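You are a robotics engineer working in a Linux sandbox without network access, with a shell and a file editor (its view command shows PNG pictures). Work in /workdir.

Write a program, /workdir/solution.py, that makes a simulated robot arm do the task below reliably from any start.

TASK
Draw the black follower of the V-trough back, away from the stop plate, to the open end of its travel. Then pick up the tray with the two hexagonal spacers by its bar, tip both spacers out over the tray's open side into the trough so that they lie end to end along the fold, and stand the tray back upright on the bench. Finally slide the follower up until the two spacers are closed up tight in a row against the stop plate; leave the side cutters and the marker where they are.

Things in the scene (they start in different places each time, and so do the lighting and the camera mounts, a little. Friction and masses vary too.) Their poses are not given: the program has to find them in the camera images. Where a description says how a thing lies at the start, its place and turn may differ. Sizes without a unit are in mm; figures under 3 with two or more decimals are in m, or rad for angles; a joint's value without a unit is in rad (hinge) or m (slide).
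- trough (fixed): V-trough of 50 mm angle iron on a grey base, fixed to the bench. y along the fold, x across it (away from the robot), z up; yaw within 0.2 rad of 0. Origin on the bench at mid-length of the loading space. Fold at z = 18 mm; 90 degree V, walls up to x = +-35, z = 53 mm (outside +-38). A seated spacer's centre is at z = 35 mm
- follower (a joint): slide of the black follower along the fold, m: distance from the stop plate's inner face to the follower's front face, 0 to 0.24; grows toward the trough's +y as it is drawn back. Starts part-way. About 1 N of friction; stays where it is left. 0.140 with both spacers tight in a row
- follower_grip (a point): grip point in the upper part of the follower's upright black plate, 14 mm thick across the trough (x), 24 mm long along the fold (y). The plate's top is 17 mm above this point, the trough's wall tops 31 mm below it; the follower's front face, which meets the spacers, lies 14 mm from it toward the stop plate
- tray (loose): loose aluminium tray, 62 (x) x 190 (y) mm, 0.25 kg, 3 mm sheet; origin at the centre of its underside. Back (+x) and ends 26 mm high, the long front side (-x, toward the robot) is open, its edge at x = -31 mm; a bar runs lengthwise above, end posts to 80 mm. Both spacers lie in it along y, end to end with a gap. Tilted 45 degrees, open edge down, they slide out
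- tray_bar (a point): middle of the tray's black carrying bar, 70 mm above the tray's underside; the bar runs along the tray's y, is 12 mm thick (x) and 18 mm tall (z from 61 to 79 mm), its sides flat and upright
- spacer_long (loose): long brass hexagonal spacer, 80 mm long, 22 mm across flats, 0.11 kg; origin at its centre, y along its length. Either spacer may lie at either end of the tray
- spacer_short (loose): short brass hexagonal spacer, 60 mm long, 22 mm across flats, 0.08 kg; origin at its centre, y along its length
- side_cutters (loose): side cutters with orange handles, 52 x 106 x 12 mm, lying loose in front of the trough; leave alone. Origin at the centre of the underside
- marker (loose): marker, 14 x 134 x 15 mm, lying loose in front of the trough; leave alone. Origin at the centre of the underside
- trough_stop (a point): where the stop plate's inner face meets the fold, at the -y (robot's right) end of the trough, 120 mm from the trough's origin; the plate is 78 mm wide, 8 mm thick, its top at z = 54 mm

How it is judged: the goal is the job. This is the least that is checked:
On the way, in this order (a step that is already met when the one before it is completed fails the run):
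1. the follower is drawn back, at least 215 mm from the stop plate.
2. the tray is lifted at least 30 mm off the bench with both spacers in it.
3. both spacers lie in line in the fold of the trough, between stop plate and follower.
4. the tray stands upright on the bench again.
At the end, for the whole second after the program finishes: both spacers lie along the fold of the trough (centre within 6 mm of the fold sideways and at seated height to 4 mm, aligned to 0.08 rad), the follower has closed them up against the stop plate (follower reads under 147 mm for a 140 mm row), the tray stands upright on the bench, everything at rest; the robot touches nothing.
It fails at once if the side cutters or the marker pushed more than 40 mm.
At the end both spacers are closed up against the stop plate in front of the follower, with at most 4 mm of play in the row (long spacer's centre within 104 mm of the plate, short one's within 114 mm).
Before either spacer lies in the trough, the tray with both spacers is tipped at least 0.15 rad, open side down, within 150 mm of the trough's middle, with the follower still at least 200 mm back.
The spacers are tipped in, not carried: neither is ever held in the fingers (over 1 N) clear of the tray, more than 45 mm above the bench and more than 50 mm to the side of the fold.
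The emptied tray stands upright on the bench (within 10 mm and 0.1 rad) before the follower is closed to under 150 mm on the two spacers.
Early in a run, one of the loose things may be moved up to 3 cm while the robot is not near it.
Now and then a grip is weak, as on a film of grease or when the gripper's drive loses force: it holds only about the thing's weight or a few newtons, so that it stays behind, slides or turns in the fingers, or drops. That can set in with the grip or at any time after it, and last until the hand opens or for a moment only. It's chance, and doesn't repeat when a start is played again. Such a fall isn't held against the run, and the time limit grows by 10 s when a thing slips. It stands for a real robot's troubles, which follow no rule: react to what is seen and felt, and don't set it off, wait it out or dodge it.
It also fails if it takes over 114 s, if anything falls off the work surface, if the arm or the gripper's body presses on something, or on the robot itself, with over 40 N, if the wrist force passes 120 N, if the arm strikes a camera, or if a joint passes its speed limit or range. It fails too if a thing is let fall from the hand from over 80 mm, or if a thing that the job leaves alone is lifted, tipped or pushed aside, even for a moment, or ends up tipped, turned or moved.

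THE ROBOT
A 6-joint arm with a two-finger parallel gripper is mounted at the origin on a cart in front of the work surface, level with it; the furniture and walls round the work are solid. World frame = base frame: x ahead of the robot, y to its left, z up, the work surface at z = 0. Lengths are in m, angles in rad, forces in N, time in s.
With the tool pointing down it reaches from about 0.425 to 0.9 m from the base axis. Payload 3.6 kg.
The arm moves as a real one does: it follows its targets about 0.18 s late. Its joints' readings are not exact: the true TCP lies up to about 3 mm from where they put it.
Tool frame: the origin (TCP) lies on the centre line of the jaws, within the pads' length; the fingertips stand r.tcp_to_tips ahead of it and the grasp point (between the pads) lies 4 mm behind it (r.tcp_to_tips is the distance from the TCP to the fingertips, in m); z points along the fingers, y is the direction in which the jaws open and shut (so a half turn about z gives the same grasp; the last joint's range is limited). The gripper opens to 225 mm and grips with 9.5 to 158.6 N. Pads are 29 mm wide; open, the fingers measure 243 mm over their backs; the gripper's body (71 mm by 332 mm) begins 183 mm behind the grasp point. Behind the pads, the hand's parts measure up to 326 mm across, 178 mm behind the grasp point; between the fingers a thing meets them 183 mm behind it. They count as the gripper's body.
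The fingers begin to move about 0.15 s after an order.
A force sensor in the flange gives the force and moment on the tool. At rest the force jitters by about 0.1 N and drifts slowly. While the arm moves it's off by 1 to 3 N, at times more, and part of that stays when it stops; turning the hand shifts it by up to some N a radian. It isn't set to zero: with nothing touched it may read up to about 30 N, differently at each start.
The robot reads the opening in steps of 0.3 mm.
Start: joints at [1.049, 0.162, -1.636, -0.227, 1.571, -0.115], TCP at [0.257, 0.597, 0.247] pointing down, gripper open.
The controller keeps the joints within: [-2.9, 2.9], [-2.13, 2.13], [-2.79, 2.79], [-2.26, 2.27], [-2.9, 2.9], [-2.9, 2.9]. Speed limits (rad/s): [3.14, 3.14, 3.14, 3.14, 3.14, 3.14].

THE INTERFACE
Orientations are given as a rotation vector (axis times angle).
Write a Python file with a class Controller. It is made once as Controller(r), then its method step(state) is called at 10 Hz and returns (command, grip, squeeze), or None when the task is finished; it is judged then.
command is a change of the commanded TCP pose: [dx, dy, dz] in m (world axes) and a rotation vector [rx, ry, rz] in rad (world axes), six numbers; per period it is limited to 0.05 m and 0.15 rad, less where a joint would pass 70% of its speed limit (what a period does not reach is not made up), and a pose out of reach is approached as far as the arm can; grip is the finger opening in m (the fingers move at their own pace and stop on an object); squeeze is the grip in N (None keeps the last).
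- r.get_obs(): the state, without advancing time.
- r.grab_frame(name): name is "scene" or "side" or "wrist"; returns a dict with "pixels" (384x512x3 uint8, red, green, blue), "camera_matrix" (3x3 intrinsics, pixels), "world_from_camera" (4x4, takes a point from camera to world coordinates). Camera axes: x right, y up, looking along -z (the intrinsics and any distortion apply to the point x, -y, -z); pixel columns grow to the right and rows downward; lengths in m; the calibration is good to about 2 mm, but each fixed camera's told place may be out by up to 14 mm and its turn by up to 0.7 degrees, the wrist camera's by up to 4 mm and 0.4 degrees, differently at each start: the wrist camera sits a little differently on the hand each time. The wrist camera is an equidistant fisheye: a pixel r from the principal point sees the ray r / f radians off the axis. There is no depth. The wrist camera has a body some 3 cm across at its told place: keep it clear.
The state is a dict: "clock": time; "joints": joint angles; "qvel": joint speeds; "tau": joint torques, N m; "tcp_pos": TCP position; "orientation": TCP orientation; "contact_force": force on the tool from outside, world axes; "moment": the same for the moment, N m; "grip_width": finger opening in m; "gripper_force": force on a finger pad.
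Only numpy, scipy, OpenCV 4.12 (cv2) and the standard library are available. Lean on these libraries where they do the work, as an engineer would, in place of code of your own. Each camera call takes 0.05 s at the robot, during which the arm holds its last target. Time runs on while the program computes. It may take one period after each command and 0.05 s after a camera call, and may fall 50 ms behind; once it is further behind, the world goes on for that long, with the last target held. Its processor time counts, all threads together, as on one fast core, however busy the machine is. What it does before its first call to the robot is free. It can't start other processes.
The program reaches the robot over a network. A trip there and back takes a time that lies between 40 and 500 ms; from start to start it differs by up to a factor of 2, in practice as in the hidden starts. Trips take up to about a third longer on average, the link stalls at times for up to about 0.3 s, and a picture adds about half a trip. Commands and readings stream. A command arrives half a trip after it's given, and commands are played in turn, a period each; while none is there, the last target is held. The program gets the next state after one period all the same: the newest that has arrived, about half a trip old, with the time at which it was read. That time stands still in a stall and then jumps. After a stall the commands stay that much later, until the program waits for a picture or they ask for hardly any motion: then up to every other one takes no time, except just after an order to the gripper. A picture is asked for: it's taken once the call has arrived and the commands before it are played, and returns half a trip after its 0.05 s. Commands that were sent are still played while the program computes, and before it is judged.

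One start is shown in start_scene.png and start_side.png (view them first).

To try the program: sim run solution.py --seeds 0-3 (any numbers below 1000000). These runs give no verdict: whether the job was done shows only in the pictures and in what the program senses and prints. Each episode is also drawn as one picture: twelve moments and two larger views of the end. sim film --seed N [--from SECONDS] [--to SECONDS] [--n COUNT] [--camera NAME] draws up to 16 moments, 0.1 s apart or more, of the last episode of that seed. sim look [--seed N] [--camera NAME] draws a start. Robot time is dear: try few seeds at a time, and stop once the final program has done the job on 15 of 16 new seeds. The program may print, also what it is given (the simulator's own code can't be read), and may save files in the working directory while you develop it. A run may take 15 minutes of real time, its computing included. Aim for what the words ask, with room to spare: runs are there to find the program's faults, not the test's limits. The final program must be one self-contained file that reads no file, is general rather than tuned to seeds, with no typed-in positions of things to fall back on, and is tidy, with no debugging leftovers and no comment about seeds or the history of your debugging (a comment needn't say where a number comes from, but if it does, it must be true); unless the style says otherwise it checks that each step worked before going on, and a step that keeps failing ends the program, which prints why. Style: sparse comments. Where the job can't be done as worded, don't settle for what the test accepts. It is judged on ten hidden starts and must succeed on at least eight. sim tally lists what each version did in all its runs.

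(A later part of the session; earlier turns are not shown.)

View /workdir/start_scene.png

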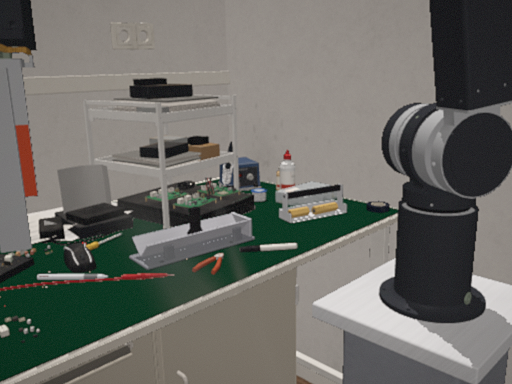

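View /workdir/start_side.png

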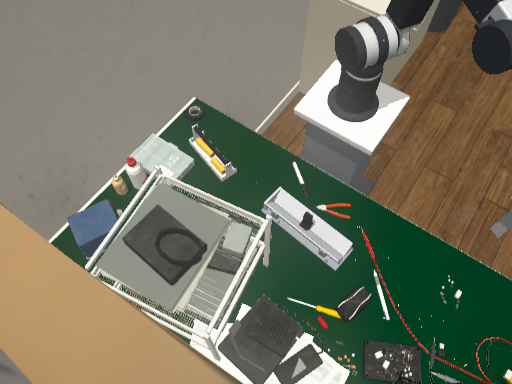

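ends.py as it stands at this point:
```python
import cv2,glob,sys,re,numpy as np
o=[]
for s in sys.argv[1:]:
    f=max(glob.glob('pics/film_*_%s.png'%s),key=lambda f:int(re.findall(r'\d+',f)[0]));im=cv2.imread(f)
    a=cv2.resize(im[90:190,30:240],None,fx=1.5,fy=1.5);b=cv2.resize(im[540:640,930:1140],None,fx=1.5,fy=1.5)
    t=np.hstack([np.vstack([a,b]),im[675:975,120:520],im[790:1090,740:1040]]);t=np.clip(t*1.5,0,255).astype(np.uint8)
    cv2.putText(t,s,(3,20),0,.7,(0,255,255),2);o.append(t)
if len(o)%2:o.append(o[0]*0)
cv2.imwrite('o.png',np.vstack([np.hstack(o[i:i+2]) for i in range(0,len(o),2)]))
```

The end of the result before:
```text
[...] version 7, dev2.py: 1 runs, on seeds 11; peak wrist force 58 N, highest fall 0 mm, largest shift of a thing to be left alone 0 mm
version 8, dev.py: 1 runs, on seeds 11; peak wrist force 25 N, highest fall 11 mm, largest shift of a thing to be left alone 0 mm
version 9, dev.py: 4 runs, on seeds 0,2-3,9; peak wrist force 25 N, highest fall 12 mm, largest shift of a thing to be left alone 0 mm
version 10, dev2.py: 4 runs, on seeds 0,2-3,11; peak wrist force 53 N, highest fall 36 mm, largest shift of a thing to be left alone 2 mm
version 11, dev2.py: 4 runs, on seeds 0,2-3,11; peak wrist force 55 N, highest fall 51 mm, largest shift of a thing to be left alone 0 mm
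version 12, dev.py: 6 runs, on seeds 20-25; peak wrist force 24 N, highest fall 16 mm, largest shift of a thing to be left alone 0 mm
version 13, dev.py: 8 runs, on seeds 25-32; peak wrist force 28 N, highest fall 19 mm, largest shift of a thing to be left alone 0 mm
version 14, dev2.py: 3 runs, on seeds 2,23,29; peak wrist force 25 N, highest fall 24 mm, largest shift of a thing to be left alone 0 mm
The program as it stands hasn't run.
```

```bash
cd /workdir && sim run solution.py --seeds 100-103 2>&1 | tail -40
```

```text
seed 100: ran (60.32 s, 1.28 s of it while the program computed)
  peaks (forces smoothed over 0.04 s; joint_speed as a share of its limit): {'wrist_N': 21.69, 'joint_speed': 0.47}
  printed:
    Done: the row against the stop plate measures 139.9 mm.
seed 101: ran (63.78 s, 1.26 s of it while the program computed)
  peaks (forces smoothed over 0.04 s; joint_speed as a share of its limit): {'wrist_N': 19.61, 'joint_speed': 0.46}
  printed:
    Done: the row against the stop plate measures 140.0 mm.
seed 102: ran (64.48 s, 1.36 s of it while the program computed)
  peaks (forces smoothed over 0.04 s; joint_speed as a share of its limit): {'wrist_N': 23.78, 'joint_speed': 0.45}
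  printed:
    Done: the row against the stop plate measures 140.1 mm.
seed 103: ran (60.34 s, 1.68 s of it while the program computed)
  peaks (forces smoothed over 0.04 s; joint_speed as a share of its limit): {'wrist_N': 14.68, 'joint_speed': 0.45}
  printed:
    Done: the row against the stop plate measures 140.1 mm.
seed 100 drawn, picture: /workdir/pics/film_51_100.png
seed 101 drawn, picture: /workdir/pics/film_51_101.png
seed 102 drawn, picture: /workdir/pics/film_51_102.png
seed 103 drawn, picture: /workdir/pics/film_51_103.png
4 run
```

```bash
cd /workdir && python3 ends.py 100 101 102 103
```

View /workdir/o.png

View /workdir/pics/film_51_102.png

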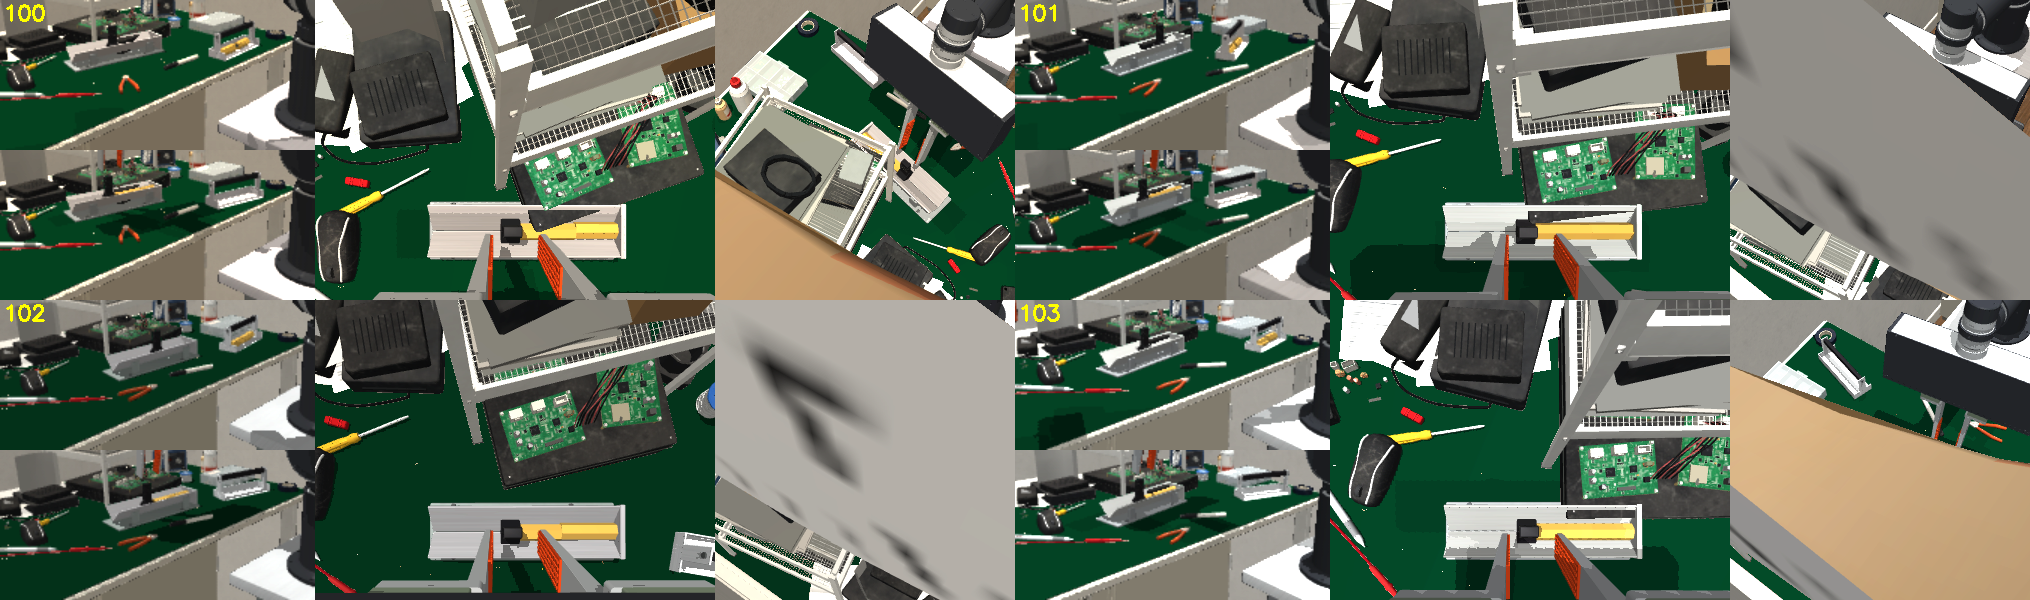

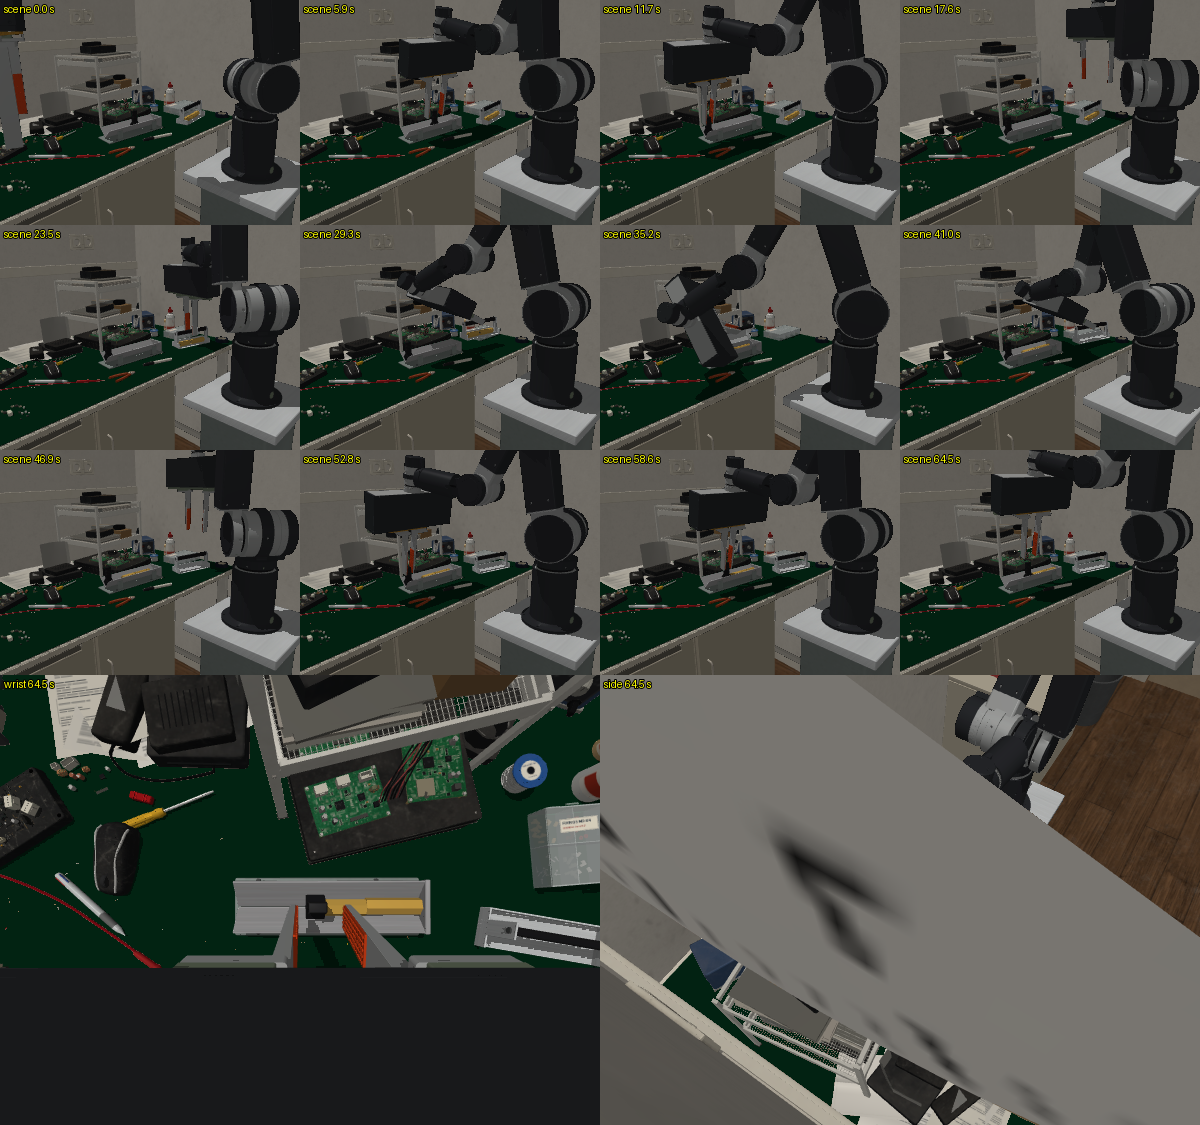

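```bash
cd /workdir && sim run solution.py --seeds 104-109 2>&1 | grep -v drawn; python3 ends.py 104 105 106 107 108 109
```

View /workdir/o.png

```text
seed 104: ran (59.93 s, 1.25 s of it while the program computed)
  peaks (forces smoothed over 0.04 s; joint_speed as a share of its limit): {'wrist_N': 21.67, 'joint_speed': 0.46}
  printed:
    Done: the row against the stop plate measures 140.0 mm.
seed 105: ran (66.33 s, 2.15 s of it while the program computed)
  peaks (forces smoothed over 0.04 s; joint_speed as a share of its limit): {'wrist_N': 26.82, 'joint_speed': 0.48}
  printed:
    Done: the row against the stop plate measures 139.8 mm.
seed 106: ran (59.97 s, 1.71 s of it while the program computed)
  peaks (forces smoothed over 0.04 s; joint_speed as a share of its limit): {'wrist_N': 14.21, 'joint_speed': 0.47}
  printed:
    Done: the row against the stop plate measures 140.0 mm.
seed 107: ran (69.25 s, 2.04 s of it while the program computed)
  peaks (forces smoothed over 0.04 s; joint_speed as a share of its limit): {'wrist_N': 17.33, 'joint_speed': 0.46}
  printed:
    load at 25 s: the tray left the fingers
    Done: the row against the stop plate measures 139.8 mm.
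seed 108: ran (59.66 s, 0.92 s of it while the program computed)
  peaks (forces smoothed over 0.04 s; joint_speed as a share of its limit): {'wrist_N': 16.07, 'joint_speed': 0.47}
  printed:
    Done: the row against the stop plate measures 140.1 mm.
seed 109: ran (60.56 s, 1.02 s of it while the program computed)
  peaks (forces smoothed over 0.04 s; joint_speed as a share of its limit): {'wrist_N': 26.55, 'joint_speed': 0.48}
  printed:
    Done: the row against the stop plate measures 139.8 mm.
6 run
```

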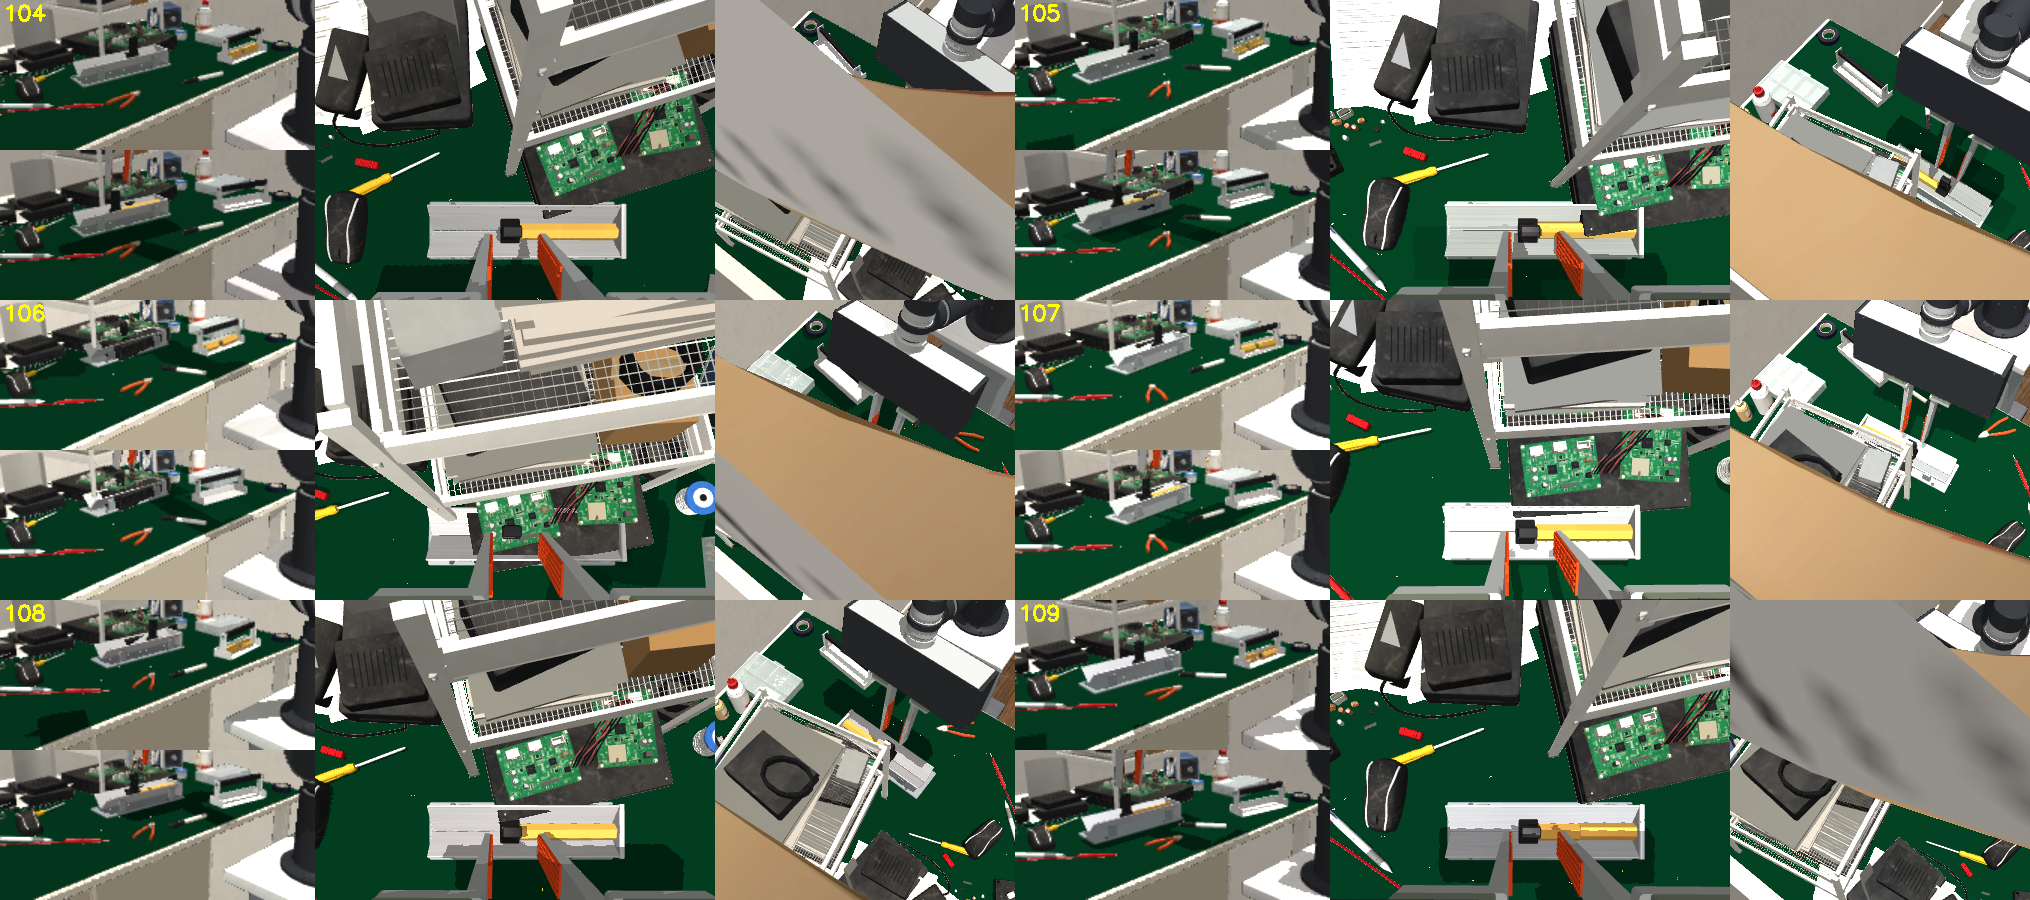

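```bash
cd /workdir && sim run solution.py --seeds 110-115 2>&1 | grep -v drawn; python3 ends.py 110 111 112 113 114 115; sim film --seed 107 --from 21 --to 28 --n 12 --camera scene; sim tally | tail -3
```

View /workdir/o.png

```text
seed 110: ran (59.84 s, 1.49 s of it while the program computed)
  peaks (forces smoothed over 0.04 s; joint_speed as a share of its limit): {'wrist_N': 18.21, 'joint_speed': 0.46}
  printed:
    Done: the row against the stop plate measures 140.1 mm.
seed 111: ran (58.29 s, 1.72 s of it while the program computed)
  peaks (forces smoothed over 0.04 s; joint_speed as a share of its limit): {'wrist_N': 19.38, 'joint_speed': 0.46}
  printed:
    Done: the row against the stop plate measures 140.0 mm.
seed 112: ran (60.34 s, 1.72 s of it while the program computed)
  peaks (forces smoothed over 0.04 s; joint_speed as a share of its limit): {'wrist_N': 23.33, 'joint_speed': 0.48}
  printed:
    Done: the row against the stop plate measures 139.7 mm.
seed 113: ran (56.8 s, 1.24 s of it while the program computed)
  peaks (forces smoothed over 0.04 s; joint_speed as a share of its limit): {'wrist_N': 22.76, 'joint_speed': 0.47}
  printed:
    Done: the row against the stop plate measures 140.1 mm.
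seed 114: ran (65.73 s, 2.97 s of it while the program computed)
  peaks (forces smoothed over 0.04 s; joint_speed as a share of its limit): {'wrist_N': 23.64, 'joint_speed': 0.46}
  printed:
    Done: the row against the stop plate measures 140.1 mm.
seed 115: ran (57.29 s, 0.87 s of it while the program computed)
  peaks (forces smoothed over 0.04 s; joint_speed as a share of its limit): {'wrist_N': 18.81, 'joint_speed': 0.45}
  printed:
    Done: the row against the stop plate measures 140.1 mm.
6 run
picture: /workdir/pics/part_3_107.png
version 13, dev.py: 8 runs, on seeds 25-32; peak wrist force 28 N, highest fall 19 mm, largest shift of a thing to be left alone 0 mm
version 14, dev2.py: 3 runs, on seeds 2,23,29; peak wrist force 25 N, highest fall 24 mm, largest shift of a thing to be left alone 0 mm
version 15, solution.py as it stands: 16 runs, on seeds 100-115; peak wrist force 27 N, highest fall 19 mm, largest shift of a thing to be left alone 0 mm
```

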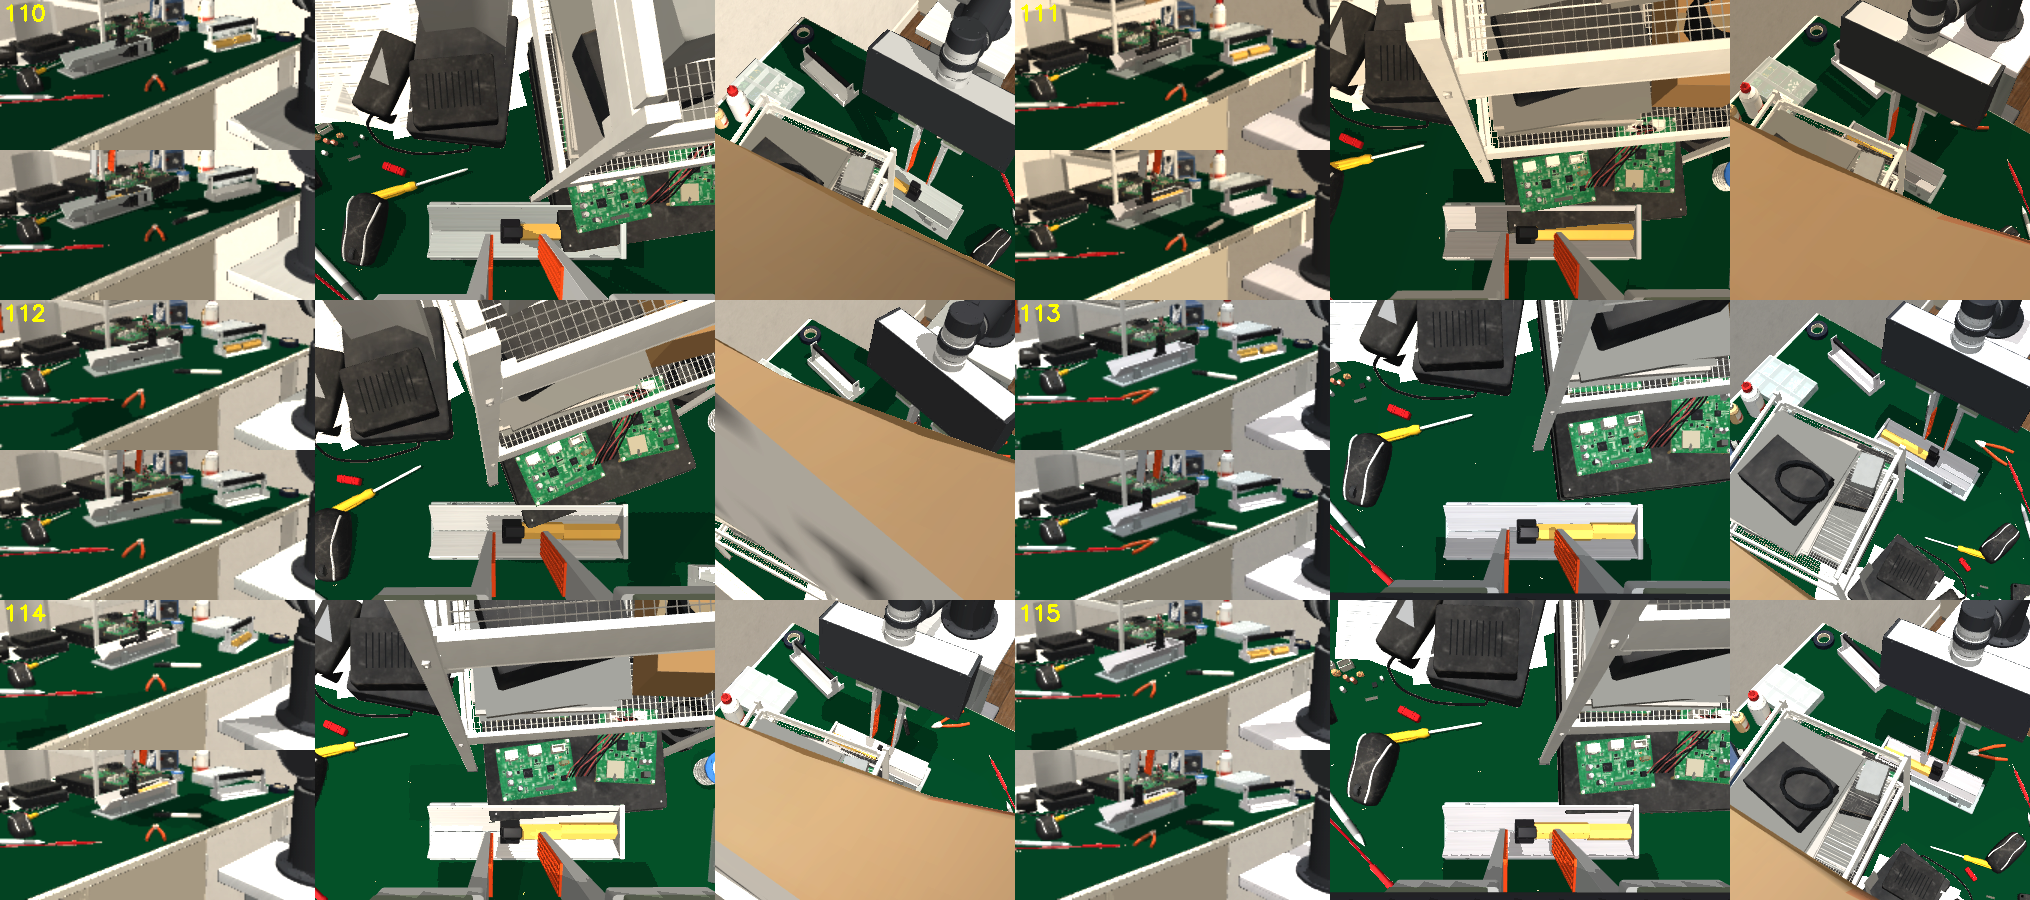

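View /workdir/pics/part_3_107.png

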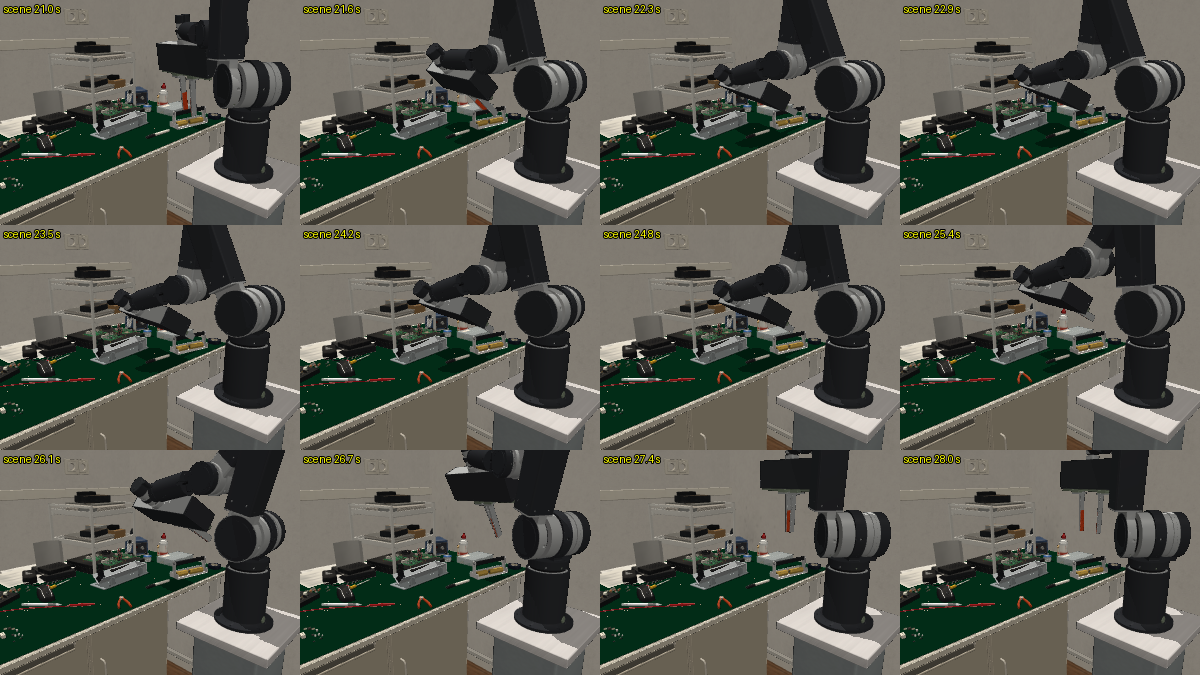

